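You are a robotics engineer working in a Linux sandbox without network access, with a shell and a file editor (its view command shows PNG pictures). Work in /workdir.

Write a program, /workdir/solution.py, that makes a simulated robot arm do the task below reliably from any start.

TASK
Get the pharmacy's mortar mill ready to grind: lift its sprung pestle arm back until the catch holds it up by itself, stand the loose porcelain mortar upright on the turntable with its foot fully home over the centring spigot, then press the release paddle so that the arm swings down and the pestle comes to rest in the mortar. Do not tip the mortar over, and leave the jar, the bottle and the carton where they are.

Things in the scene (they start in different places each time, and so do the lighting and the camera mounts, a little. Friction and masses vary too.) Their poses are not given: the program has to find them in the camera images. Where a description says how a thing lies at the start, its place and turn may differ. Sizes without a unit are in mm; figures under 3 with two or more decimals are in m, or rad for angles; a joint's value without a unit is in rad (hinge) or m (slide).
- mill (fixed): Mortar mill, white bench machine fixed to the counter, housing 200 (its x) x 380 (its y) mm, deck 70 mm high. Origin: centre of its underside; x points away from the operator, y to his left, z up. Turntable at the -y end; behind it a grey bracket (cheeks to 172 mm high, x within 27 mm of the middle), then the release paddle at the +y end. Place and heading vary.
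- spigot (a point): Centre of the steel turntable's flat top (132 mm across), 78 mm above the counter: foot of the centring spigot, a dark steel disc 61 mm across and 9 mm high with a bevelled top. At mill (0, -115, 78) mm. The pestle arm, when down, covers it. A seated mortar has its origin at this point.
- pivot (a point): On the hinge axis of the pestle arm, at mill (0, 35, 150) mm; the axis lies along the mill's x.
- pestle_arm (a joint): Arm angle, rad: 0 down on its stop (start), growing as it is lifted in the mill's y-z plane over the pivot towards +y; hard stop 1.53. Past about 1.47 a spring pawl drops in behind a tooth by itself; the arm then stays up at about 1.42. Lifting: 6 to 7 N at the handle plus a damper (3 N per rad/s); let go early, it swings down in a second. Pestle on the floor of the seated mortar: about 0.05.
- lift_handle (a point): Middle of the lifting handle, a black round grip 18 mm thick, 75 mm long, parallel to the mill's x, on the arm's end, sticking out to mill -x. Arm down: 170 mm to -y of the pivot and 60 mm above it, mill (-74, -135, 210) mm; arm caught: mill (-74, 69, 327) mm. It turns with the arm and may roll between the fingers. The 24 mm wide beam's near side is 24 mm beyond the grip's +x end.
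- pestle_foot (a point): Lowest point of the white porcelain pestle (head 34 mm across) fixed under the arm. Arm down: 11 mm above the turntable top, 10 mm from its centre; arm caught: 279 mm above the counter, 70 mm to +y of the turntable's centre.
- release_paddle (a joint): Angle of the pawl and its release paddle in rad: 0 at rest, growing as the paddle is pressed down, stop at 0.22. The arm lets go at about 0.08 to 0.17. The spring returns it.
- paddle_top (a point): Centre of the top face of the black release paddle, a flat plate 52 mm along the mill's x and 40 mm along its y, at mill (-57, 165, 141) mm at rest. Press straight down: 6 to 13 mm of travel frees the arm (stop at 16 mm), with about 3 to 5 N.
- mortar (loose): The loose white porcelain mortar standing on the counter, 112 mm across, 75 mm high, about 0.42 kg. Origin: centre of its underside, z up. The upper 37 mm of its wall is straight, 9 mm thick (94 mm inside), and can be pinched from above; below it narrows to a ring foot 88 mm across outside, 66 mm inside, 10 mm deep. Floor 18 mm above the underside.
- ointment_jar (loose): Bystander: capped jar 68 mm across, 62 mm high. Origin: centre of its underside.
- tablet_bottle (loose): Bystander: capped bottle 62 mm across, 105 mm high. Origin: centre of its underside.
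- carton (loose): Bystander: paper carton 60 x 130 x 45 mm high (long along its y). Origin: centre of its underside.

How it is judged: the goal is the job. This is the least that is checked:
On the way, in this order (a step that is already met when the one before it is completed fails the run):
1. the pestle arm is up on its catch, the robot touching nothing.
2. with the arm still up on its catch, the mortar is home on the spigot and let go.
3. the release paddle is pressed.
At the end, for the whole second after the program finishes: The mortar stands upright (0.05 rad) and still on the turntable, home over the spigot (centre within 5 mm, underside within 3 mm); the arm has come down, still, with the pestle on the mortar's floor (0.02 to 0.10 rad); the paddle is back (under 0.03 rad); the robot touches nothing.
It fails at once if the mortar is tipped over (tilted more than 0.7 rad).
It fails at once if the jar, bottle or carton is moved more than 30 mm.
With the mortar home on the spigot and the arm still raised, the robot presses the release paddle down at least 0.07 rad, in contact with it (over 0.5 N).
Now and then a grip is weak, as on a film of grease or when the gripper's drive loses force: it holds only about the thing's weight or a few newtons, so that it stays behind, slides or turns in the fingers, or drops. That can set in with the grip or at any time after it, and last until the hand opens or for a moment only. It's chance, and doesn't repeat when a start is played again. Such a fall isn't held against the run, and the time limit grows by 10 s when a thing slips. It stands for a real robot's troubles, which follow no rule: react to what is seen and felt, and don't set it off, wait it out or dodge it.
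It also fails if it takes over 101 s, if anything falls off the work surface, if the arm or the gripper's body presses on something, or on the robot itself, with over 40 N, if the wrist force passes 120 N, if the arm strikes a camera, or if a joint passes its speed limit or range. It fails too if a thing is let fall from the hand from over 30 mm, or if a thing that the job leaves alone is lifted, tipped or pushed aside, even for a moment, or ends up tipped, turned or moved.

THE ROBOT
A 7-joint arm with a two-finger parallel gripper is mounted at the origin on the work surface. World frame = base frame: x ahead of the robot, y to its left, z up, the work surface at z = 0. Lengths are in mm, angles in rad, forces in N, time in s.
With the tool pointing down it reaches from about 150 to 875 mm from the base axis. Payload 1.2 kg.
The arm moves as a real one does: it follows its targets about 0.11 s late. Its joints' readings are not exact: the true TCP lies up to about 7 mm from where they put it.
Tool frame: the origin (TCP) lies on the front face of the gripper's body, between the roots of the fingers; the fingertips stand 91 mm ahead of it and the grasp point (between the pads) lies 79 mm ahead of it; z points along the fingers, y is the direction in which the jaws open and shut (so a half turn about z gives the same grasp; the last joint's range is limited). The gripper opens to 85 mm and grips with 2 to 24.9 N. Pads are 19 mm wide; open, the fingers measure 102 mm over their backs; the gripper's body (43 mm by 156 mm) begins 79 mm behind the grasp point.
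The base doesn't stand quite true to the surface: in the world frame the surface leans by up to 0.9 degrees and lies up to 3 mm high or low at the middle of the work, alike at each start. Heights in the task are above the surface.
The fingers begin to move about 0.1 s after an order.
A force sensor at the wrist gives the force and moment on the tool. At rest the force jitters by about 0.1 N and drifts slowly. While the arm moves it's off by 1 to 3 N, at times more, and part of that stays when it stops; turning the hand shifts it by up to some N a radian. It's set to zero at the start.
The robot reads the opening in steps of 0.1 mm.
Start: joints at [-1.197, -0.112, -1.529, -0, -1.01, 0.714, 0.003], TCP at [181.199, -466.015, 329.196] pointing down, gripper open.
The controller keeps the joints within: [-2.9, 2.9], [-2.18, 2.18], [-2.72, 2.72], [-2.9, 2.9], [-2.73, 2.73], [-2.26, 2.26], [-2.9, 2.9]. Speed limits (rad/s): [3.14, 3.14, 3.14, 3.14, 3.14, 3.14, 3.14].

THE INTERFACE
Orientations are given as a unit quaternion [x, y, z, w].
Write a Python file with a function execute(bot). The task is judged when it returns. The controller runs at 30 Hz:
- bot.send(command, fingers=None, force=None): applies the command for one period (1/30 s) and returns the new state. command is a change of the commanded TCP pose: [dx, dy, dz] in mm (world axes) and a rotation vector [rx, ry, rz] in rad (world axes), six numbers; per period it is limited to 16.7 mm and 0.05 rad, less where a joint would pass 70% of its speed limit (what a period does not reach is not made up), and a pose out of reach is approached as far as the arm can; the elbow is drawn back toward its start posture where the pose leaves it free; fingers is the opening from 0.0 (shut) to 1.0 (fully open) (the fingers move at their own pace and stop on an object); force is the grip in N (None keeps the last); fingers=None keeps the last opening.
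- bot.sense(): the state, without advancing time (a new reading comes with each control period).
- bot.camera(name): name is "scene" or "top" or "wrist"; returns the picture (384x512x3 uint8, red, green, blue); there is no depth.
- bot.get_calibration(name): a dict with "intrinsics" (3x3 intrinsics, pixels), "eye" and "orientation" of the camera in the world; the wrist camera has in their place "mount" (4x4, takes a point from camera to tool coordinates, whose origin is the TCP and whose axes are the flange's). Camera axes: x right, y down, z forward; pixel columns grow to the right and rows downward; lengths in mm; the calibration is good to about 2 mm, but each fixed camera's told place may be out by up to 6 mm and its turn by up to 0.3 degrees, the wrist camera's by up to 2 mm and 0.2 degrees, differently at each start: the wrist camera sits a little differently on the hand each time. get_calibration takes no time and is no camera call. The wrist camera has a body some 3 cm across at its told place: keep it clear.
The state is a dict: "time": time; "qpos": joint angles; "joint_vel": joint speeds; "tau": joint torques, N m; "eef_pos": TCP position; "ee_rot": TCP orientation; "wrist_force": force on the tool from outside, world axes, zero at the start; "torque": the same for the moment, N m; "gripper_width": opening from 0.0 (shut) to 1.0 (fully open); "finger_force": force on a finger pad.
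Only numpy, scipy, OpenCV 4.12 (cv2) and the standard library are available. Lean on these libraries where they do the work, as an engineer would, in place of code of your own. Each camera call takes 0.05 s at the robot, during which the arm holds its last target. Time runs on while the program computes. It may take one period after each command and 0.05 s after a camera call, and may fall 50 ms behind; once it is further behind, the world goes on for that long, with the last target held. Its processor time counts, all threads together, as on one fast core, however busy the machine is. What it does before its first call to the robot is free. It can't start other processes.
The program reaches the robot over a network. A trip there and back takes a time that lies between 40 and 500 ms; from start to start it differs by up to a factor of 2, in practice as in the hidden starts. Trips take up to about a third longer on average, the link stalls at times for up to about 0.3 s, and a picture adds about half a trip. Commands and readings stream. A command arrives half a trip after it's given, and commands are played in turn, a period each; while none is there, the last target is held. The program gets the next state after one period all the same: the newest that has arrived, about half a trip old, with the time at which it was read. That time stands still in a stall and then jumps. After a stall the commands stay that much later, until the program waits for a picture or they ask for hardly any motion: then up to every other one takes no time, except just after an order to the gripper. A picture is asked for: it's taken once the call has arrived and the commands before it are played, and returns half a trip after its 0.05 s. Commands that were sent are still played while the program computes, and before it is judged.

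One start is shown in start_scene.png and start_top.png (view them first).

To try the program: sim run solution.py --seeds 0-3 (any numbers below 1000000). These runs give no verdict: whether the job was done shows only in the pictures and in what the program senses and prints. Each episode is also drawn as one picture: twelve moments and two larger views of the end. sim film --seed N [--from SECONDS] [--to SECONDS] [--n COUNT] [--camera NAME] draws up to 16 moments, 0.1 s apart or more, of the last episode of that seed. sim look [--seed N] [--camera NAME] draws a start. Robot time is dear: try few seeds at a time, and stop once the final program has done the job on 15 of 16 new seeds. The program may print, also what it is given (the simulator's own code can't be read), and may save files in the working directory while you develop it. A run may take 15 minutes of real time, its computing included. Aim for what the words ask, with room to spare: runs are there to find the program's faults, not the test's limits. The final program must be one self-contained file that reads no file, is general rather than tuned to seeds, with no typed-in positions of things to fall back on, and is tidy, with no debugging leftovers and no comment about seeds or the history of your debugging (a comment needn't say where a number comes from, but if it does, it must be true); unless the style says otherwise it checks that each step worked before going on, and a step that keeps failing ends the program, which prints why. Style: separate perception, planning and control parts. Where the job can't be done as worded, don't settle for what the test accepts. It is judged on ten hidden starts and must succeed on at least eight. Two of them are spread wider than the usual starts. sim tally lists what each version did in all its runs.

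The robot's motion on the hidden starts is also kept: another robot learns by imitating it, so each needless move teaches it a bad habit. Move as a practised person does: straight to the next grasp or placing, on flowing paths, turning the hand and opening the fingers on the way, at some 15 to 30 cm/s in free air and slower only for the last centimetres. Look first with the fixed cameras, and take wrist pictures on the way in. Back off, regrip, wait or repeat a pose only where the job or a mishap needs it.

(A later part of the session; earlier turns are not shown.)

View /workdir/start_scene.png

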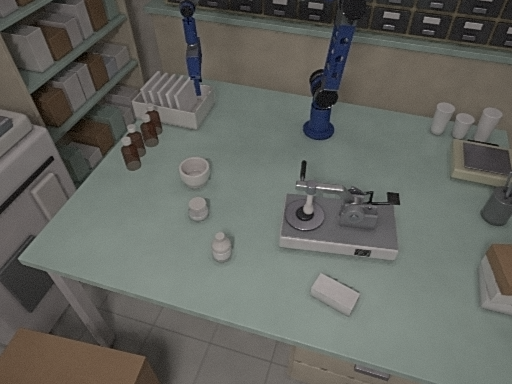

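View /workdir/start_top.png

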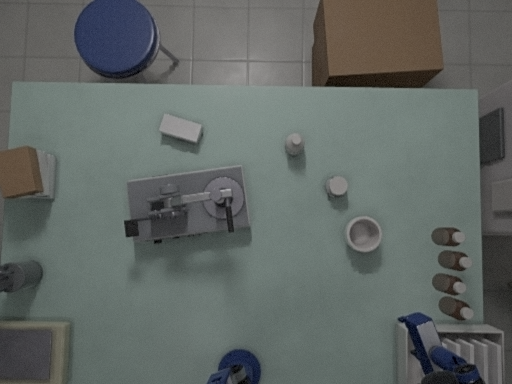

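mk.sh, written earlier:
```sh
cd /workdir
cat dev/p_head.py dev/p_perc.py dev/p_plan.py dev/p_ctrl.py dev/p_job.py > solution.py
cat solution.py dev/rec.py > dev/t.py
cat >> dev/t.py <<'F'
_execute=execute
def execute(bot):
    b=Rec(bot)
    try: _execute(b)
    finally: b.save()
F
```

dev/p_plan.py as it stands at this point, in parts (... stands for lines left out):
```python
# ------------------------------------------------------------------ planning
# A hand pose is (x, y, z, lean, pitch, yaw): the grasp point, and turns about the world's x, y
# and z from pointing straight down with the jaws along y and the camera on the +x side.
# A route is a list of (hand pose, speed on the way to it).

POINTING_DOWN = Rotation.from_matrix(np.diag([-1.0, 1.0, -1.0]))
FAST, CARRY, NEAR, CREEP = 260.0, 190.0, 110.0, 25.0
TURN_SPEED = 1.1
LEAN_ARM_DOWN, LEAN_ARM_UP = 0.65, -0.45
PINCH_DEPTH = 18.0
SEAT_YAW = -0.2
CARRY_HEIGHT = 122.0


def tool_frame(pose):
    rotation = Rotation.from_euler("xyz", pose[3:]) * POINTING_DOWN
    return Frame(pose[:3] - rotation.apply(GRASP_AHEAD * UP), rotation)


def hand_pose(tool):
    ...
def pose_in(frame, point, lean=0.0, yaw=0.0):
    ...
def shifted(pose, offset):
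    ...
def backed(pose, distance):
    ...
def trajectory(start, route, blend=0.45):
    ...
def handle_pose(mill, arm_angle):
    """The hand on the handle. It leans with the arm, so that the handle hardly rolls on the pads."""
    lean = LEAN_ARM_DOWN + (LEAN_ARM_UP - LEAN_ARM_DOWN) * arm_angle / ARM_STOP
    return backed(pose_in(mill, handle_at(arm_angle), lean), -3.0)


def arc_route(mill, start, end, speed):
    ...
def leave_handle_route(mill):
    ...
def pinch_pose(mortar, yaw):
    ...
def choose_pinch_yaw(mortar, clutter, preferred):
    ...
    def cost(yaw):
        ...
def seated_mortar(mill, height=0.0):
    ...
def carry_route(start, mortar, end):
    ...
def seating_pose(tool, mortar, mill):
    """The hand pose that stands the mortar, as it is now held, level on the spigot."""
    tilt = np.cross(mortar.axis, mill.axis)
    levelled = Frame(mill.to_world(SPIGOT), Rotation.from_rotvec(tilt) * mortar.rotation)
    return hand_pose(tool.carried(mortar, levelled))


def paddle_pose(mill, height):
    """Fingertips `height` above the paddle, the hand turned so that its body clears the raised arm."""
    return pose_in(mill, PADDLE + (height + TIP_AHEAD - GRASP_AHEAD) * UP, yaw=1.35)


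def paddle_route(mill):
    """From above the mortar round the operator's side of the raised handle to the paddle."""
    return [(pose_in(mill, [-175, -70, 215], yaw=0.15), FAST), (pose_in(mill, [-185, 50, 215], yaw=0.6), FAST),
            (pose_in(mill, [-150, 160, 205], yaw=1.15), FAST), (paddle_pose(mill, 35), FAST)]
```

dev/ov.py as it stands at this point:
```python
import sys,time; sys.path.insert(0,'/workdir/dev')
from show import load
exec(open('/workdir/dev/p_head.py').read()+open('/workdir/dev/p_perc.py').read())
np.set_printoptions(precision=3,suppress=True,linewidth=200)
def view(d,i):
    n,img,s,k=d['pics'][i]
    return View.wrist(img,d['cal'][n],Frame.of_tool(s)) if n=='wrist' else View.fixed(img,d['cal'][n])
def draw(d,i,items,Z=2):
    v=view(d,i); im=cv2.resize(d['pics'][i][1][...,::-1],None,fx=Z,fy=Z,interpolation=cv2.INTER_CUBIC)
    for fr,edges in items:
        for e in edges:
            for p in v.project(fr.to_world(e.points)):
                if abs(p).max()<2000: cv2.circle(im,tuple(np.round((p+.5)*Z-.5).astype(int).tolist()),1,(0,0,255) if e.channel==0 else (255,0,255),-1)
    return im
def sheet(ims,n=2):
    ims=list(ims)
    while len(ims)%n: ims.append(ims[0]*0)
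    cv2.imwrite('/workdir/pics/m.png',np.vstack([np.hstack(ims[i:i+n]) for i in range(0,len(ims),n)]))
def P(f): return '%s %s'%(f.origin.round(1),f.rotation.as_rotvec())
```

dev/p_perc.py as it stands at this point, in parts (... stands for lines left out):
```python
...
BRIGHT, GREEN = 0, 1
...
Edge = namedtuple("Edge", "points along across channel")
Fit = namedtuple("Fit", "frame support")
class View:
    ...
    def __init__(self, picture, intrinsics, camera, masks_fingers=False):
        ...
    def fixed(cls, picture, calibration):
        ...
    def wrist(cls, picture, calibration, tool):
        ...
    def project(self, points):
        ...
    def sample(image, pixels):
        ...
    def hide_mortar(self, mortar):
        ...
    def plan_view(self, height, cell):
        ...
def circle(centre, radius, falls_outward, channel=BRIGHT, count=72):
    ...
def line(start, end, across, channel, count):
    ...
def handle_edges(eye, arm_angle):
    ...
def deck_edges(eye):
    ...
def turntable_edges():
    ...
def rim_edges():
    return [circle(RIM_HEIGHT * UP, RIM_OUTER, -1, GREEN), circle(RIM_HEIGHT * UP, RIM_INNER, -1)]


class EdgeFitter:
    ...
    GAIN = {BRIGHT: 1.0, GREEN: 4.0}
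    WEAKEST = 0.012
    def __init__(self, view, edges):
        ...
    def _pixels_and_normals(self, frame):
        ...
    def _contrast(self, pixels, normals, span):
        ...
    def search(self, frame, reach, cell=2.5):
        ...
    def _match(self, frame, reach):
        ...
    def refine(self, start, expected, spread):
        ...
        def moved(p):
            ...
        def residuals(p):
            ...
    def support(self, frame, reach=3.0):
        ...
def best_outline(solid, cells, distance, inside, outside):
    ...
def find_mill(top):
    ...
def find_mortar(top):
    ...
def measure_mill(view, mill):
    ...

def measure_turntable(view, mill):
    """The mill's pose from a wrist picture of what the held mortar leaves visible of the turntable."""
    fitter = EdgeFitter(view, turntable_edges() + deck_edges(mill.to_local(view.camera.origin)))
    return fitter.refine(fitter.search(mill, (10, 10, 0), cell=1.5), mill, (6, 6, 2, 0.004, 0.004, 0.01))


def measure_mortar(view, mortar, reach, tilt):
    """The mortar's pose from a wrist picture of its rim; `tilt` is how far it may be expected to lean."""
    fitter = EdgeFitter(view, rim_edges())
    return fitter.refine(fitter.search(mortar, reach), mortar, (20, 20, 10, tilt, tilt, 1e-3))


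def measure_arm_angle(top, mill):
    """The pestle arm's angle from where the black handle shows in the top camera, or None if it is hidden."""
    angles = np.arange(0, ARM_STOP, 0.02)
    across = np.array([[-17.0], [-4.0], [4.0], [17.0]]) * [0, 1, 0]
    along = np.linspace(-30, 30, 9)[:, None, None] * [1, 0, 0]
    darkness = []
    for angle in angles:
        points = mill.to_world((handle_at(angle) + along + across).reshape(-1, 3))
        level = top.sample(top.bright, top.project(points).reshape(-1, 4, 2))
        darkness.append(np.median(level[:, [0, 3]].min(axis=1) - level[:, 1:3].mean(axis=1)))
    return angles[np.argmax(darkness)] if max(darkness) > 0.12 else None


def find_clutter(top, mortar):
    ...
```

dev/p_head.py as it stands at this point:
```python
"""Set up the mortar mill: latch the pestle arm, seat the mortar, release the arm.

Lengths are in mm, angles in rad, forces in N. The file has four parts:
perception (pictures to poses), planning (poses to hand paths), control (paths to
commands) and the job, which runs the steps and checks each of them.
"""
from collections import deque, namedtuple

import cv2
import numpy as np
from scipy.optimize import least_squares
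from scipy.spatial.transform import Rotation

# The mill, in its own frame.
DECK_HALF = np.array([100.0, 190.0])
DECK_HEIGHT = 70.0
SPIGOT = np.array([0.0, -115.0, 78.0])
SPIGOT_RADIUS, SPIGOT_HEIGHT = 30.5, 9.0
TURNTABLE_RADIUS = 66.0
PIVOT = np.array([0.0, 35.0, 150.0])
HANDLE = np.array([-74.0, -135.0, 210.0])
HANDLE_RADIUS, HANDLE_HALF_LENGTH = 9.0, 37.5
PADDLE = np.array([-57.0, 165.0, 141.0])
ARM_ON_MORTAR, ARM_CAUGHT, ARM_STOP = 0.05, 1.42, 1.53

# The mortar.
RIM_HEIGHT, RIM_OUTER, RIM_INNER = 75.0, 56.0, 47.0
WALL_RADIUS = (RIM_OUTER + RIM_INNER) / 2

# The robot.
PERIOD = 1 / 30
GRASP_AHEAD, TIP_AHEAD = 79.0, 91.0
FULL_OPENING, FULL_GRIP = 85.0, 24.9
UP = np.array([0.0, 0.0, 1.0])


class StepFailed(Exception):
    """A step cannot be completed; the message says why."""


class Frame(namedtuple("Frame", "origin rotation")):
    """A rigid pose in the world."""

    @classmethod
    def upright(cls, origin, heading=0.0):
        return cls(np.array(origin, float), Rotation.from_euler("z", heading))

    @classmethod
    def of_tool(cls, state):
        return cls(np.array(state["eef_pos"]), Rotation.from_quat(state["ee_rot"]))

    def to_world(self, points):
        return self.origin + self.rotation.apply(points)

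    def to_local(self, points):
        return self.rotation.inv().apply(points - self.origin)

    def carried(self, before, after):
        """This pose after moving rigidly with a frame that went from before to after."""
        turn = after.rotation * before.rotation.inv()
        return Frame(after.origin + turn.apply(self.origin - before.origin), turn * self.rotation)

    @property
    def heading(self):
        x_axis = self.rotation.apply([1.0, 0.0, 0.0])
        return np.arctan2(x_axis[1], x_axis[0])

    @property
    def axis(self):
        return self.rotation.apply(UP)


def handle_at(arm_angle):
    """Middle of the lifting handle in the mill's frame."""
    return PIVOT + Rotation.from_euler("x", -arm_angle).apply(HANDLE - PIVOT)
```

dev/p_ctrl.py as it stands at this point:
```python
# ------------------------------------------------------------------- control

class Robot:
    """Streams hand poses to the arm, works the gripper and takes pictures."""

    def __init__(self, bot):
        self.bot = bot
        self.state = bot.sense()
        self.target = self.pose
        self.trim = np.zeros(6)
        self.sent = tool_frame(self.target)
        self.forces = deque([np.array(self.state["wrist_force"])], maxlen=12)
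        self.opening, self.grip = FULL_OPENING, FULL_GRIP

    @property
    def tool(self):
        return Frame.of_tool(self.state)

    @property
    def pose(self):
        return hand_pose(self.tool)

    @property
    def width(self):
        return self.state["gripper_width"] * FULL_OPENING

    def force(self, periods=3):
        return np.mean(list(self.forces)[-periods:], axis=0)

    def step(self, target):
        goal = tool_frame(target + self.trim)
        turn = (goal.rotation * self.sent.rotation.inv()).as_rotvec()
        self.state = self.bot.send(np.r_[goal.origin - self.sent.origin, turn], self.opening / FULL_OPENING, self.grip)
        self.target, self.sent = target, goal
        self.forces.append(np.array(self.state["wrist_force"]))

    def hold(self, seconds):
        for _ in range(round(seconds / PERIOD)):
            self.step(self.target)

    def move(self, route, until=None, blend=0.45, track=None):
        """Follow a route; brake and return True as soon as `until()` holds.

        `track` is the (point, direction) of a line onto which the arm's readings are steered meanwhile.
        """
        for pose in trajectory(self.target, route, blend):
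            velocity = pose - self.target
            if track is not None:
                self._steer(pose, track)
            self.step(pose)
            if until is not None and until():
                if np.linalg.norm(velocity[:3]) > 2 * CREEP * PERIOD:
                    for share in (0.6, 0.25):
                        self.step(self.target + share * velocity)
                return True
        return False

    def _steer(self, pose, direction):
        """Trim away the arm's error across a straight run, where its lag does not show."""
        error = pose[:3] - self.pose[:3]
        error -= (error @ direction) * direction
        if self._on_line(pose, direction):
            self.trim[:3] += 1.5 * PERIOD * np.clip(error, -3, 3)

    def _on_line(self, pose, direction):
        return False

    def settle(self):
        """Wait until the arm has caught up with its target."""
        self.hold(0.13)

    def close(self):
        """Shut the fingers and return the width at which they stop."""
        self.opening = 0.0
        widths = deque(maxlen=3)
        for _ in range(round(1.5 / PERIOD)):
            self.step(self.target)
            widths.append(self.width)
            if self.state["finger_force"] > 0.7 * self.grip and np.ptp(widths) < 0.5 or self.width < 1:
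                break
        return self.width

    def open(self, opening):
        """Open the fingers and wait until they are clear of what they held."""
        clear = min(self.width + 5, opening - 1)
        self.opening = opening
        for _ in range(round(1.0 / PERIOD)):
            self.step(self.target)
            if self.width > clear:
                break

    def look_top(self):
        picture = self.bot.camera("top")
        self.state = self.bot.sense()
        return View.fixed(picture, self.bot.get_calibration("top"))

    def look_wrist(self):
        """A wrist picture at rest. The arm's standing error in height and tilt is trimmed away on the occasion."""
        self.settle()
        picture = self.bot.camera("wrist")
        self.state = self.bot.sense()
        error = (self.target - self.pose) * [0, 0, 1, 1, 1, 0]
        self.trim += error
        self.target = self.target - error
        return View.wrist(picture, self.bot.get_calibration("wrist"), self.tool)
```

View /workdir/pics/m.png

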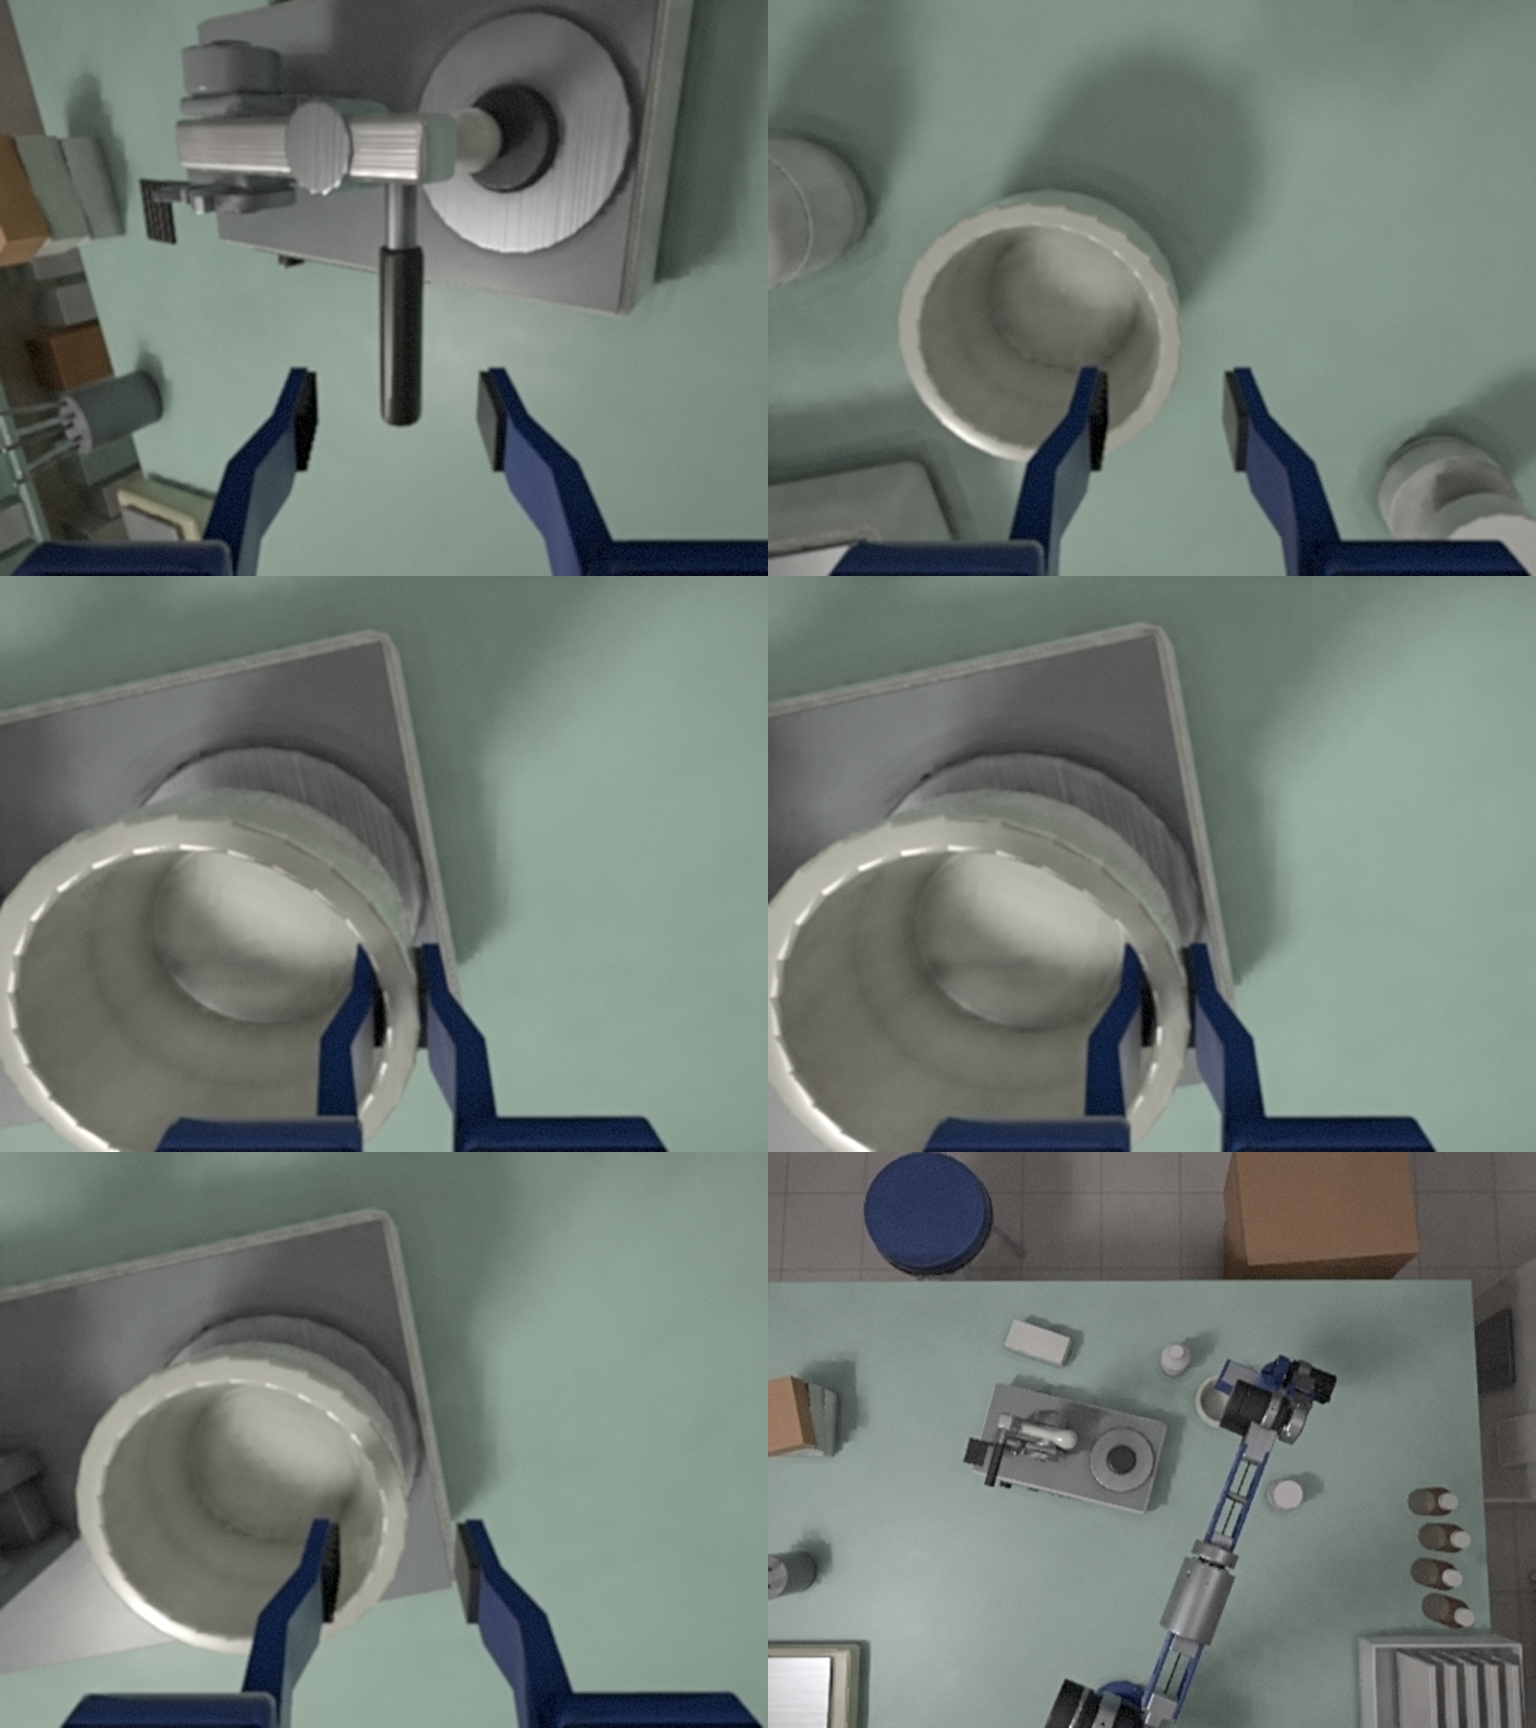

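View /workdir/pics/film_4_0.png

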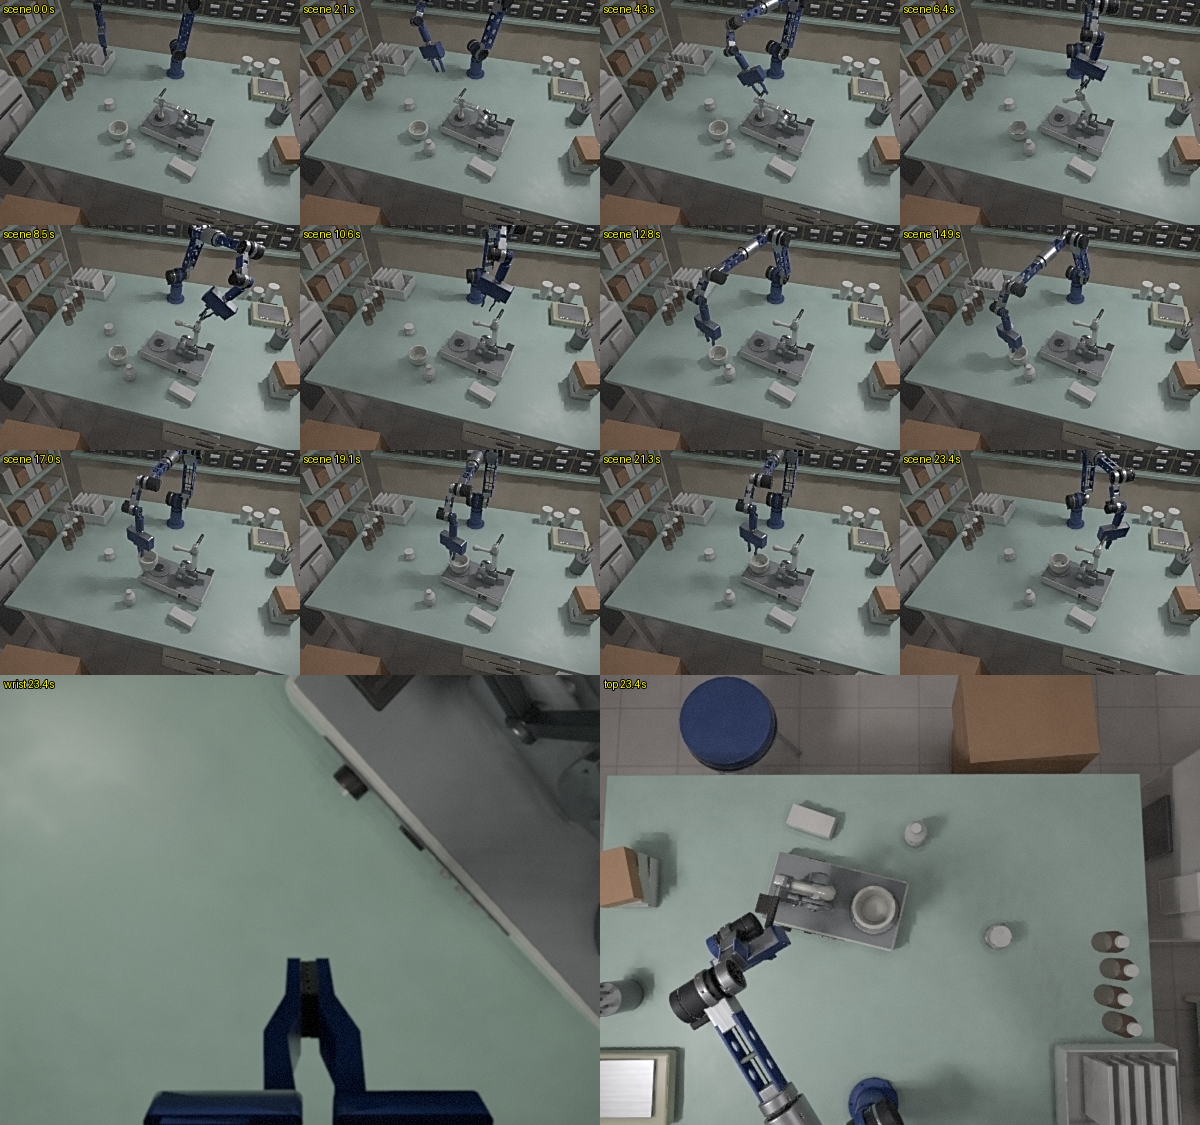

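```bash
cd /workdir; python3 - <<'E'
import re
s=open('dev/p_plan.py').read()
i=s.index('def paddle_pose')
s=s[:i]+'''def paddle_pose(mill, height):
    """Shut fingertips `height` above the paddle, the hand leaning away from the raised handle."""
    tips = pose_in(mill, PADDLE + height * UP, lean=PADDLE_LEAN)
    return backed(tips, TIP_AHEAD - GRASP_AHEAD)


def paddle_route(mill):
    """From above the mortar round the operator's end of the raised handle, the wrist camera passing over it."""
    return [(pose_in(mill, [-150, -95, 240], yaw=SEAT_YAW / 2), FAST),
            (pose_in(mill, [-195, -20, 255]), FAST),
            (pose_in(mill, [-195, 105, 255], lean=PADDLE_LEAN / 2), FAST),
            (pose_in(mill, [-150, 175, 225], lean=PADDLE_LEAN), FAST),
            (paddle_pose(mill, 25), FAST)]


'''
s=s.replace("SEAT_YAW = -0.2\n","SEAT_YAW = -0.2\nPADDLE_LEAN = -0.3\n")
s=s.replace('''    """The hand on the handle. It leans with the arm, so that the handle hardly rolls on the pads."""
    lean = LEAN_ARM_DOWN + (LEAN_ARM_UP - LEAN_ARM_DOWN) * arm_angle / ARM_STOP
    return backed(pose_in(mill, handle_at(arm_angle), lean), -3.0)
''','''    """The hand on the handle. It leans with the arm; by what it turns less, the handle rolls out along the pads."""
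    turned = LEAN_SHARE * arm_angle
    rolled = HANDLE_RADIUS * (arm_angle - turned)
    return backed(pose_in(mill, handle_at(arm_angle), LEAN_ARM_DOWN - turned), rolled - HANDLE_DEPTH)
''').replace("LEAN_ARM_DOWN, LEAN_ARM_UP = 0.65, -0.45","LEAN_ARM_DOWN, LEAN_SHARE = 0.7, 0.72\nHANDLE_DEPTH = 4.0")
open('dev/p_plan.py','w').write(s)
E
cat > dev/clear.py <<'E'
from ov import *
exec(open('/workdir/dev/p_plan.py').read())
from scipy.spatial import cKDTree
def box(a,b,s=6): return np.stack(np.meshgrid(*[np.linspace(x,y,int((y-x)/s)+2) for x,y in zip(a,b)]),-1).reshape(-1,3)
parts={'body':box([-22,-78,-80],[22,78,0]),'wrist':box([-32,-32,-200],[32,32,-80]),'cam':box([-93,-13,-76],[-61,19,-44]),'fing':box([-10,-35,0],[10,35,60]),'tips':box([-10,-27,60],[10,27,91])}
def arm(a):
    p=np.vstack([box([-112,-144,201],[0,-126,219]),box([-12,-155,195],[12,-10,225]),box([-20,-125,89],[20,-85,235]),box([-12,-20,135],[12,55,215])])
    return PIVOT+Rotation.from_euler('x',-a).apply(p-PIVOT)
static=box([-45,-10,70],[60,125,175])
def check(name,start,route,a):
    t=cKDTree(np.vstack([arm(a),static])); tr=trajectory(start,route)
    print(name,'%.1fs'%(len(tr)/30),{k:round(min(t.query(tool_frame(q).to_world(v))[0].min() for q in tr[::2])) for k,v in parts.items()})
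m=Frame.upright([0,0,0]); g=pinch_pose(seated_mortar(m),SEAT_YAW)
check('paddle',backed(g,55),paddle_route(m)+[(paddle_pose(m,-16),50)],1.42)
check('seat',backed(g,55),[(g,50)],1.42)
check('seat high',backed(g,180),[(g,50)],1.42)
for xy in ([200,-290],[0,-280],[-200,-300],[0,-600]):
    check('leave',backed(handle_pose(m,1.42),30),leave_handle_route(m)+[(backed(pinch_pose(Frame.upright([*xy,0]),-.2),115),FAST)],1.42)
check('handle',backed(handle_pose(m,0),110),[(handle_pose(m,0),100)],0)
E
cat > dev/o2.py <<'E'
from ov import *
d=load(1); mill=Frame(np.array([567.2,101.2,-4.6]),Rotation.from_rotvec([-0.013,-0.004,-0.245])); ims=[]
for i,z in ((4,25),(6,0)):
    v=view(d,i); f=measure_mortar(v,Frame(mill.to_world(SPIGOT+z*UP),mill.rotation),(8,8,10),.15); v.hide_mortar(f.frame); g=measure_turntable(v,mill)
    print(P(f.frame),f.support,P(g.frame),g.support,g.frame.to_local(f.frame.origin)-SPIGOT)
    ims.append(draw(d,i,[(f.frame,rim_edges()),(g.frame,turntable_edges()[:1]+deck_edges(mill.to_local(v.camera.origin)))],3)[:,:1000])
sheet(ims)
E
cd dev; python3 clear.py; python3 o2.py
```

View /workdir/pics/m.png

```text
paddle 3.5s {'body': 19, 'wrist': 86, 'cam': 39, 'fing': 16, 'tips': 14}
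seat 1.5s {'body': 35, 'wrist': 80, 'cam': 115, 'fing': 83, 'tips': 106}
seat high 4.0s {'body': 35, 'wrist': 80, 'cam': 115, 'fing': 80, 'tips': 88}
leave 2.7s {'body': 54, 'wrist': 143, 'cam': 127, 'fing': 25, 'tips': 5}
leave 2.4s {'body': 50, 'wrist': 142, 'cam': 121, 'fing': 32, 'tips': 6}
leave 2.5s {'body': 67, 'wrist': 159, 'cam': 126, 'fing': 37, 'tips': 6}
leave 3.5s {'body': 79, 'wrist': 166, 'cam': 128, 'fing': 37, 'tips': 6}
handle 1.5s {'body': 62, 'wrist': 134, 'cam': 95, 'fing': 3, 'tips': 1}
[539.5 -10.9 100.7] [-0.011 -0.025 -0.245] 0.7073170731707317 [565.5 102.8  -4. ] [-0.016 -0.007 -0.244] 0.9789473684210527 [ 3.148 -3.219 24.881]
[538.5  -6.3  77.9] [ 0.021  0.009 -0.245] 0.7727272727272727 [566.  103.4  -6.2] [-0.017 -0.01  -0.245] 0.925 [0.922 0.593 4.36 ]
```

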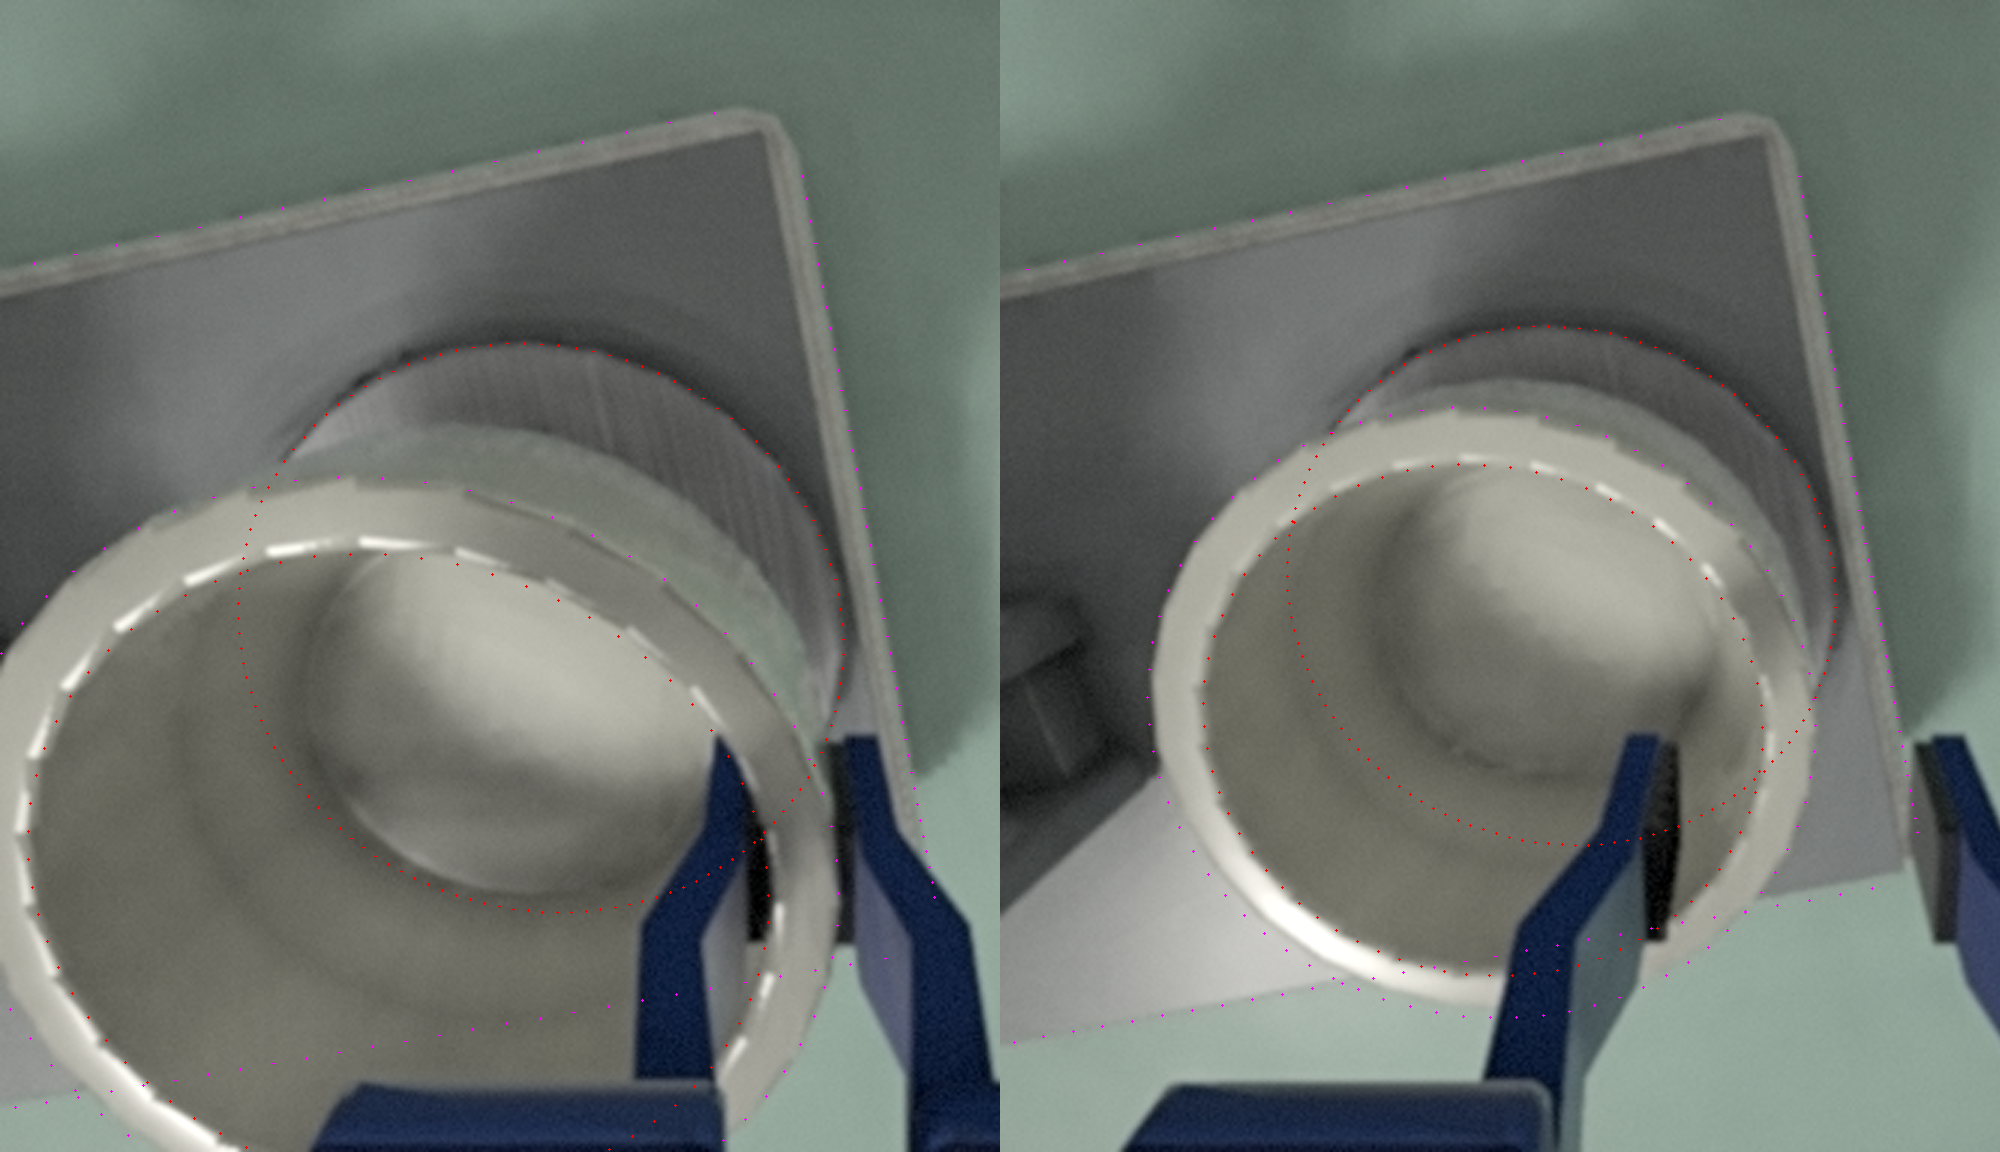

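```bash
cd /workdir; python3 - <<'E'
s=open('dev/p_plan.py').read()
s=s.replace("[-150, -95, 240]","[-160, -125, 240]")
open('dev/p_plan.py','w').write(s)
s=open('dev/p_perc.py').read()
s=s.replace("""    return [circle(RIM_HEIGHT * UP, RIM_OUTER, -1, GREEN), circle(RIM_HEIGHT * UP, RIM_INNER, -1)]
""","""    centre = RIM_HEIGHT * UP
    return [circle(centre, RIM_OUTER - 0.8, -1, GREEN, 48), circle(centre, RIM_OUTER - 0.8, 1, BRIGHT, 48),
            circle(centre, RIM_INNER + 0.3, -1)]
""")
open('dev/p_perc.py','w').write(s)
E
cat > dev/o3.py <<'E'
from ov import *
import itertools
for k,i,o in ((0,11,[663,-222,1]),(1,3,[663,-222,1]),(1,4,[538.6,-10,100]),(1,6,[538,-6,76])):
    d=load(k); v=view(d,i); f=measure_mortar(v,Frame(np.array(o,float),Rotation.from_rotvec([-.005,-.008,0])),(8,8,10),.01)
    out=[]
    for e in rim_edges():
        F=EdgeFitter(v,[e]); pix,n,found,off=F._match(f.frame,4); 
        out.append((round(found.mean(),2),np.round(np.median(off[found]),2),np.round(np.std(off[found]),2)))
    print(P(f.frame),round(f.support,2),np.array(out).ravel())
E
cd dev; python3 o3.py; python3 clear.py | head -1
```

```text
[ 663.8 -222.5    1.7] [ 0.001 -0.013 -0.   ] 0.95 [ 0.9  -0.75  0.74  0.88 -0.25  0.62  0.85  0.25  0.72]
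[ 663.4 -221.6    1.6] [ 0.003 -0.007 -0.   ] 0.95 [ 0.9  -0.75  0.64  0.85 -0.5   0.79  0.89  0.25  0.59]
[538.7 -11.  100.5] [-0.011 -0.011  0.   ] 0.67 [ 0.52 -0.75  1.16  0.52 -1.5   1.9   0.56  0.    0.79]
[540.1  -8.3  78.8] [-0.    -0.011 -0.   ] 0.74 [ 0.77 -0.5   1.01  0.81 -0.25  1.56  0.86  0.12  0.99]
paddle 3.5s {'body': 25, 'wrist': 86, 'cam': 39, 'fing': 16, 'tips': 14}
```

```bash
cd /workdir; python3 - <<'E'
s=open('dev/p_perc.py').read()
s=s.replace("""    return [circle(centre, RIM_OUTER - 0.8, -1, GREEN, 48), circle(centre, RIM_OUTER - 0.8, 1, BRIGHT, 48),
            circle(centre, RIM_INNER + 0.3, -1)]""","""    return [circle(centre, RIM_OUTER - 0.3, -1, GREEN, 48), circle(centre, RIM_OUTER - 0.8, 1, BRIGHT, 48),
            circle(centre, RIM_INNER, -1)]""")
i=s.index('def measure_mortar'); j=s.index('def measure_arm_angle')
s=s[:i]+'''def measure_mortar(view, expected, reach):
    """The mortar's pose from a wrist picture of its rim. Its lean is taken as expected unless clearly different."""
    fitter = EdgeFitter(view, rim_edges())
    start = fitter.search(expected, reach)
    free = fitter.refine(start, expected, (30, 30, 20, 0.3, 0.3, 1e-3))
    if tilt_between(free.frame, expected) > 0.05:
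        return free
    return fitter.refine(free.frame, expected, (30, 30, 20, 0.004, 0.004, 1e-3))


def search_mortar(view, starts, reach):
    """The best fit of the rim within `reach` of any of some rough poses."""
    fitter = EdgeFitter(view, rim_edges())
    places = [fitter.search(start, reach, cell=4.0) for start in starts]
    return max((measure_mortar(view, place, (5, 5, 10)) for place in places), key=lambda fit: fit.support)


'''+s[j:]
open('dev/p_perc.py','w').write(s)
s=open('dev/p_head.py').read()
s=s.replace('''class Frame(''','''class Mishap(Exception):
    """One attempt at a step went wrong; the step may be tried again."""


class Frame(''')
s=s.replace('''def handle_at(''','''def tilt_between(one, other):
    return np.arccos(np.clip(one.axis @ other.axis, -1, 1))


def handle_at(''')
s+='''def arm_angle_at(point):
    """The arm angle that puts the handle nearest to a point in the mill's frame."""
    now, down = point - PIVOT, HANDLE - PIVOT
    return np.arctan2(now[2], -now[1]) - np.arctan2(down[2], -down[1])


'''
open('dev/p_head.py','w').write(s)
s=open('dev/p_plan.py').read()
s=s.replace('''def paddle_pose(''','''def wiggle_route(pose):
    """A widening spiral about a pose, to find the spigot by feel."""
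    turns = np.linspace(0, 2.5, 50)
    return [(shifted(pose, (3 + 2.8 * t) * np.array([np.cos(2 * np.pi * t), np.sin(2 * np.pi * t), 0])), 45.0)
            for t in turns]


def paddle_pose(''')
open('dev/p_plan.py','w').write(s)
E
cat > dev/p_ctrl.py <<'E'
# ------------------------------------------------------------------- control

class Robot:
    """Streams hand poses to the arm, works the gripper and takes pictures."""

    def __init__(self, bot):
        self.bot = bot
        self.state = bot.sense()
        self.target = self.pose
        self.trim = np.zeros(6)
        self.sent = tool_frame(self.target)
        self.forces = deque([np.array(self.state["wrist_force"])], maxlen=8)
        self.opening = FULL_OPENING

    @property
    def tool(self):
        return Frame.of_tool(self.state)

    @property
    def pose(self):
        return hand_pose(self.tool)

    @property
    def width(self):
        return self.state["gripper_width"] * FULL_OPENING

    @property
    def squeezing(self):
        return self.state["finger_force"] > 0.6 * FULL_GRIP

    def force(self, periods=2):
        """Wrist force, averaged over the last periods."""
        return np.mean(list(self.forces)[-periods:], axis=0)

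    def step(self, target):
        goal = tool_frame(target + self.trim)
        turn = (goal.rotation * self.sent.rotation.inv()).as_rotvec()
        self.state = self.bot.send(np.r_[goal.origin - self.sent.origin, turn], self.opening / FULL_OPENING, FULL_GRIP)
        self.target, self.sent = target, goal
        self.forces.append(np.array(self.state["wrist_force"]))

    def hold(self, seconds, until=lambda: False):
        """Keep the target; return True as soon as `until()` holds."""
        for _ in range(round(seconds / PERIOD)):
            self.step(self.target)
            if until():
                return True
        return False

    def move(self, route, until=lambda: False, blend=0.45):
        """Follow a route; brake and return True as soon as `until()` holds."""
        for pose in trajectory(self.target, route, blend):
            velocity = pose - self.target
            self.step(pose)
            if until():
                if np.linalg.norm(velocity[:3]) > 2 * CREEP * PERIOD:
                    for share in (0.6, 0.25):
                        self.step(self.target + share * velocity)
                return True
        return False

    def grasp(self, thickness):
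        """Shut the fingers; True if they then squeeze something of about that thickness."""
        self.opening = 0.0
        self.hold(1.3, until=lambda: self.width < 2 or self.squeezing and self.width < thickness + 2)
        return self.squeezing and abs(self.width - thickness) < 4

    def release(self, opening):
        """Open the fingers and wait until they are off what they held."""
        clear = min(self.width + 2, opening - 2)
        self.opening = opening
        self.hold(1.0, until=lambda: self.width > clear)

    def look_top(self):
        picture = self.bot.camera("top")
        self.state = self.bot.sense()
        return View.fixed(picture, self.bot.get_calibration("top"))

    def look_wrist(self, settle=0.13):
        """A wrist picture once the arm has come to rest; its standing error is trimmed away on the occasion."""
        self.hold(settle)
        picture = self.bot.camera("wrist")
        self.state = self.bot.sense()
        error = (self.target - self.pose) * [0.5, 0.5, 1, 1, 1, 0.5]
        self.trim += error
        self.target = self.target - error
        return View.wrist(picture, self.bot.get_calibration("wrist"), self.tool)


E
cat > dev/p_job.py <<'E'
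# ----------------------------------------------------------------------- job

class Job:
    """The three steps, each checked, and tried again after a mishap."""

    ATTEMPTS = 4
    HANDLE_OPENING, WALL_OPENING = 50.0, 36.0
    GOOD_FIT = 0.45

    def __init__(self, robot):
        self.robot = robot
        top = robot.look_top()
        self.mill = self.mill_from_top = find_mill(top)
        self.mortar = find_mortar(top)
        if self.mortar is None:
            raise StepFailed("the mortar is not to be seen")
        self.top = top
        self.clutter = find_clutter(top, self.mortar)
        self.pinch_yaw = choose_pinch_yaw(self.mortar, self.clutter, self.mill.heading + SEAT_YAW)

    def run(self):
        self.attempt("raising the arm", self.raise_arm, self.return_to_handle)
        self.attempt("seating the mortar", self.seat_mortar, self.return_to_mortar)
        self.robot.opening = 0.0
        self.robot.move(paddle_route(self.mill) + [(paddle_pose(self.mill, 10), NEAR)])
        self.attempt("releasing the arm", self.release_arm, self.return_to_paddle)

    def attempt(self, name, step, recover):
        for count in range(self.ATTEMPTS):
            try:
                if count:
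                    recover()
                step()
                self.report(f"{name}: done")
                return
            except Mishap as mishap:
                self.report(f"{name}: {mishap}")
        raise StepFailed(f"{name} went wrong {self.ATTEMPTS} times")

    def report(self, text):
        print(f"{self.robot.state['time']:5.1f} s  {text}")

    # Step 1: the pestle arm onto its catch.

    def hand_angle(self):
        return arm_angle_at(self.mill.to_local(self.robot.pose[:3]))

    def raise_arm(self):
        self.grasp_handle()
        self.swing_handle()
        self.robot.release(self.WALL_OPENING + 6)
        self.approach_mortar(leave_handle_route(self.mill))
        angle = measure_arm_angle(self.robot.look_top(), self.mill_from_top)
        DBG(self,'angle',angle)
        if angle is not None and angle < 1.1:
            raise Mishap("the catch did not hold the arm")

    def grasp_handle(self):
        robot = self.robot
        robot.opening = self.HANDLE_OPENING
        grip = handle_pose(self.mill, 0.0)
        robot.move([(backed(grip, 110), FAST), (backed(grip, 65), BRISK)])
        fit = measure_mill(robot.look_wrist(), self.mill)
        DBG(self,'mill',fit,self.mill_from_top)
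        if fit.support < self.GOOD_FIT:
            raise Mishap("the wrist camera does not find the handle")
        self.mill = fit.frame
        robot.move([(handle_pose(self.mill, 0.0), NEAR)])
        if not robot.grasp(2 * HANDLE_RADIUS):
            raise Mishap("no firm grip on the handle")

    def swing_handle(self):
        """Swing the arm to its stop and ease it onto the catch. The robot gives, so it aims beyond the stop."""
        robot, mill = self.robot, self.mill
        rest = robot.force()

        def lost():
            return robot.width < HANDLE_RADIUS

        def blocked():
            return np.linalg.norm(robot.force() - rest) > 35

        robot.move(arc_route(mill, 0.0, 1.4, CARRY) + arc_route(mill, 1.4, ARM_STOP + 0.19, 70.0),
                   until=lambda: lost() or blocked() or self.hand_angle() > ARM_STOP - 0.04)
        robot.hold(0.1)
        DBG(self,'top',self.hand_angle(),arm_angle_at(mill.to_local(robot.target[:3])),robot.force()-rest,robot.width)
        if lost():
            if self.hand_angle() < ARM_CAUGHT:
                raise Mishap("the handle slipped out of the fingers")
        elif self.hand_angle() < ARM_CAUGHT or robot.width > 2 * HANDLE_RADIUS + 8:
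            robot.move(arc_route(mill, self.hand_angle(), 0.0, CARRY), until=lambda: self.caught_on_the_way(rest))
            raise Mishap("the arm did not reach its catch")
        robot.move([(handle_pose(mill, ARM_CAUGHT), NEAR)], blend=0.3)

    def caught_on_the_way(self, rest):
        return np.linalg.norm(self.robot.force() - rest) > 25

    def return_to_handle(self):
        """Clear of the handle and of the arm's swing, back towards the handle's low place."""
        robot = self.robot
        robot.release(self.HANDLE_OPENING + 20)
        angle = self.hand_angle()
        if -0.15 < angle and self.mill.to_local(robot.pose[:3])[1] > HANDLE[1] - 80:
            robot.move([(backed(pose, 65), FAST) for pose, _ in arc_route(self.mill, angle, 0.0, FAST)])

    # Step 2: the mortar onto the spigot.

    def approach_mortar(self, lead=()):
        self.robot.opening = self.WALL_OPENING
        pinch = pinch_pose(self.mortar, self.pinch_yaw)
        self.robot.move([*lead, (backed(pinch, 115), FAST), (backed(pinch, 75), BRISK)])

    def seat_mortar(self):
        self.pinch_mortar()
        self.carry_mortar()
        seat = self.lower_mortar()
        self.robot.release(self.WALL_OPENING)
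        self.robot.move([(shifted(seat, 60 * UP), BRISK)])
        self.check_seated()

    def pinch_mortar(self):
        robot = self.robot
        fit = measure_mortar(robot.look_wrist(settle=0.03), self.mortar, (22, 22, 10))
        DBG(self,'mortar',fit,self.mortar,self.pinch_yaw)
        if fit.support < self.GOOD_FIT:
            raise Mishap("the wrist camera does not find the mortar")
        self.mortar = fit.frame
        pinch = pinch_pose(self.mortar, self.pinch_yaw)
        robot.move([(backed(pinch, 45), NEAR), (pinch, NEAR)])
        if not robot.grasp(RIM_OUTER - RIM_INNER):
            raise Mishap("no firm grip on the mortar")

    def carry_mortar(self):
        robot = self.robot
        self.picked = robot.tool
        over = pinch_pose(seated_mortar(self.mill, 30), SEAT_YAW)
        if robot.move(carry_route(robot.target, self.mortar, over), until=lambda: robot.width < 4):
            self.mortar = self.mortar.carried(self.picked, robot.tool)
            raise Mishap("the mortar slipped out of the fingers")

    def lower_mortar(self):
        robot = self.robot
        view = robot.look_wrist()
        expected = self.mortar.carried(self.picked, robot.tool)
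        held = measure_mortar(view, expected, (8, 8, 10))
        self.mortar = held.frame
        view.hide_mortar(self.mortar)
        fit = measure_turntable(view, self.mill)
        DBG(self,'held',held,expected,'tt',fit,fit.frame.to_world(SPIGOT)-self.mill.to_world(SPIGOT))
        if fit.support > self.GOOD_FIT:
            self.mill = fit.frame
        seat = seating_pose(robot.tool, self.mortar, self.mill)
        carrying = robot.force(4)[2]

        def resting():
            return robot.force()[2] - carrying > 5

        def home():
            return robot.pose[2] - seat[2] < 4.5

        robot.move([(shifted(seat, 13 * UP), NEAR / 2), (shifted(seat, -8 * UP), CREEP)], until=resting, blend=0.3)
        DBG(self,'contact',(robot.pose-seat)[:3],robot.force()[2]-carrying)
        if not robot.hold(0.25, until=home):
            robot.move(wiggle_route(robot.target), until=home, blend=0.2)
            DBG(self,'wiggle',(robot.pose-seat)[:3])
        self.mortar = seated_mortar(self.mill)
        robot.move([(np.r_[robot.pose[:2], robot.pose[2] - 2, seat[3:]], NEAR / 2)], blend=0.1)
        return robot.target

    def check_seated(self):
        view = self.robot.look_wrist(settle=0.07)
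        seated = seated_mortar(self.mill)
        fit = measure_mortar(view, seated, (12, 12, 10))
        self.mortar = fit.frame
        offset = seated.to_local(fit.frame.origin)
        DBG(self,'seated',fit,offset,tilt_between(fit.frame,seated))
        if fit.support < self.GOOD_FIT or tilt_between(fit.frame, seated) > 0.08 or np.linalg.norm(offset) > 8:
            raise Mishap("the mortar is not home")

    def return_to_mortar(self):
        raise StepFailed('x')

    # Step 3: the release paddle.

    def release_arm(self):
        robot = self.robot
        free = robot.force(4)[2]
        robot.move([(paddle_pose(self.mill, -26), 1.6 * CREEP)], until=lambda: robot.force()[2] - free > 8, blend=0.2)
        DBG(self,'paddle',self.mill.to_local(robot.tool.to_world(TIP_AHEAD*UP))-PADDLE,robot.force()[2]-free)
        robot.hold(0.1)
        robot.move([(paddle_pose(self.mill, 45), NEAR)])
        robot.hold(0.3)
        angle = measure_arm_angle(robot.look_top(), self.mill_from_top)
        DBG(self,'angle',angle)

    def return_to_paddle(self):
        self.robot.move([(paddle_pose(self.mill, 10), NEAR)])


def execute(bot):
    try:
        Job(Robot(bot)).run()
    except StepFailed as failure:
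        print(f"Stopped: {failure}")
E
sed -i 's/FAST, CARRY, NEAR, CREEP = 260.0, 190.0, 110.0, 25.0/FAST, CARRY, BRISK, NEAR, CREEP = 260.0, 190.0, 160.0, 110.0, 25.0/' dev/p_plan.py
cat >> dev/rec.py <<'E'
def DBG(job,*a):
    def f(x):
        if isinstance(x,Fit): return f(x.frame)+' s%.2f'%x.support
        if isinstance(x,Frame): return '%s%s'%(x.origin.round(1),x.rotation.as_rotvec().round(3))
        if isinstance(x,np.ndarray): return str(x.round(1))
        if isinstance(x,float): return '%.3f'%x
        return str(x)
    np.set_printoptions(suppress=True)
    print('   %.2f'%job.robot.state['time'],*map(f,a))
E
bash dev/mk.sh; sim run dev/t.py --seeds 1-3
```

```text
seed 1: ran (28.32 s, 0.27 s of it while the program computed)
  peaks (forces smoothed over 0.04 s; joint_speed as a share of its limit): {'wrist_N': 25.08, 'joint_speed': 0.36}
  printed:
       3.46 mill [561.4 191.7  -6.1][-0.02  -0.006  0.221] s0.74 [549.9 200.8   0. ][-0.     0.     0.229]
       7.38 top 1.508 1.641 [ 10.3 -16.1   5.3] 17.615
       12.47 angle 1.440
     12.5 s  raising the arm: done
       12.69 mortar [ 563.9 -411.9    1.9][-0.001 -0.001 -0.   ] s0.89 [ 558. -399.    0.][0. 0. 0.] 0.029
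       18.80 held [587.6  83.9 103.9][-0.025 -0.014  0.004] s0.64 [586.2  82.8 104.1][-0.019 -0.011  0.004] tt [560.8 192.7  -6.5][-0.021 -0.009  0.216] s0.96 [-1.3  0.9 -0.2]
       20.05 contact [ 0.8 -0.5  1.4] 7.014
       21.61 seated [586.4  81.   78.8][-0.018 -0.009  0.216] s0.88 [ 1.6 -1.4  4.7] 0.003
     21.6 s  seating the mortar: done
       25.27 paddle [ 0.7  2.7 -8.5] 8.139
       26.98 angle 0.080
     27.0 s  releasing the arm: done
    saved 004_2161
seed 2: ran (25.72 s, 0.28 s of it while the program computed)
  peaks (forces smoothed over 0.04 s; joint_speed as a share of its limit): {'wrist_N': 25.9, 'joint_speed': 0.33}
  printed:
       3.15 mill [548.7 104.9  -6.9][-0.018 -0.008 -0.21 ] s0.73 [549. 109.   0.][ 0.    -0.    -0.206]
       7.24 top 1.509 1.667 [ -0.6 -17.7   4.7] 17.752
       11.45 angle 1.400
     11.4 s  raising the arm: done
       11.69 mortar [ 567.3 -178.     0.4][-0.    -0.003 -0.   ] s0.97 [ 570. -174.    0.][0. 0. 0.] -0.406
       16.01 held [524.1  -7.  101.2][-0.023 -0.006 -0.014] s0.70 [524.2  -7.3 102.9][-0.018 -0.005 -0.014] tt [546.5 105.7  -6.6][-0.021 -0.008 -0.209] s0.97 [-2.1  1.   0.6]
       17.27 contact [1.2 0.4 1.3] 5.011
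       18.96 seated [523.2  -5.5  78.4][-0.019 -0.011 -0.209] s0.82 [ 1.1 -0.3  4.8] 0.003
     19.0 s  seating the mortar: done
       22.69 paddle [-0.1  3.  -7.7] 10.170
       24.38 angle 0.080
     24.4 s  releasing the arm: done
    saved 003_3303
seed 3: ran (26.16 s, 0.24 s of it while the program computed)
  peaks (forces smoothed over 0.04 s; joint_speed as a share of its limit): {'wrist_N': 25.96, 'joint_speed': 0.34}
  printed:
       3.14 mill [541.6  96.3  -5.3][-0.019 -0.018  0.038] s0.72 [534.3  95.7   0. ][-0.     0.     0.039]
       7.23 top 1.519 1.654 [  6.7 -17.3   6. ] 17.752
       11.68 angle 1.460
     11.7 s  raising the arm: done
       11.96 mortar [ 577.3 -266.4    1.7][-0.002 -0.005 -0.   ] s0.87 [ 573. -267.    0.][0. 0. 0.] -0.161
       16.70 held [543.3 -17.6 104.9][-0.019 -0.02   0.   ] s0.76 [543.3 -17.6 104.9][-0.019 -0.017  0.   ] tt [539.7  97.4  -5.4][-0.022 -0.017  0.039] s0.94 [-1.6  1.3  0.1]
       17.83 contact [0.6 0.3 3. ] 5.807
       19.43 seated [544.5 -15.9  79.8][-0.017 -0.017  0.039] s0.77 [ 1.7 -0.3  4.7] 0.005
     19.4 s  seating the mortar: done
       23.13 paddle [-0.   2.7 -8. ] 10.694
       24.80 angle 0.080
     24.8 s  releasing the arm: done
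    saved 002_4606
seed 1 drawn, picture: /workdir/pics/film_7_1.png
seed 2 drawn, picture: /workdir/pics/film_7_2.png
seed 3 drawn, picture: /workdir/pics/film_7_3.png
3 run
```

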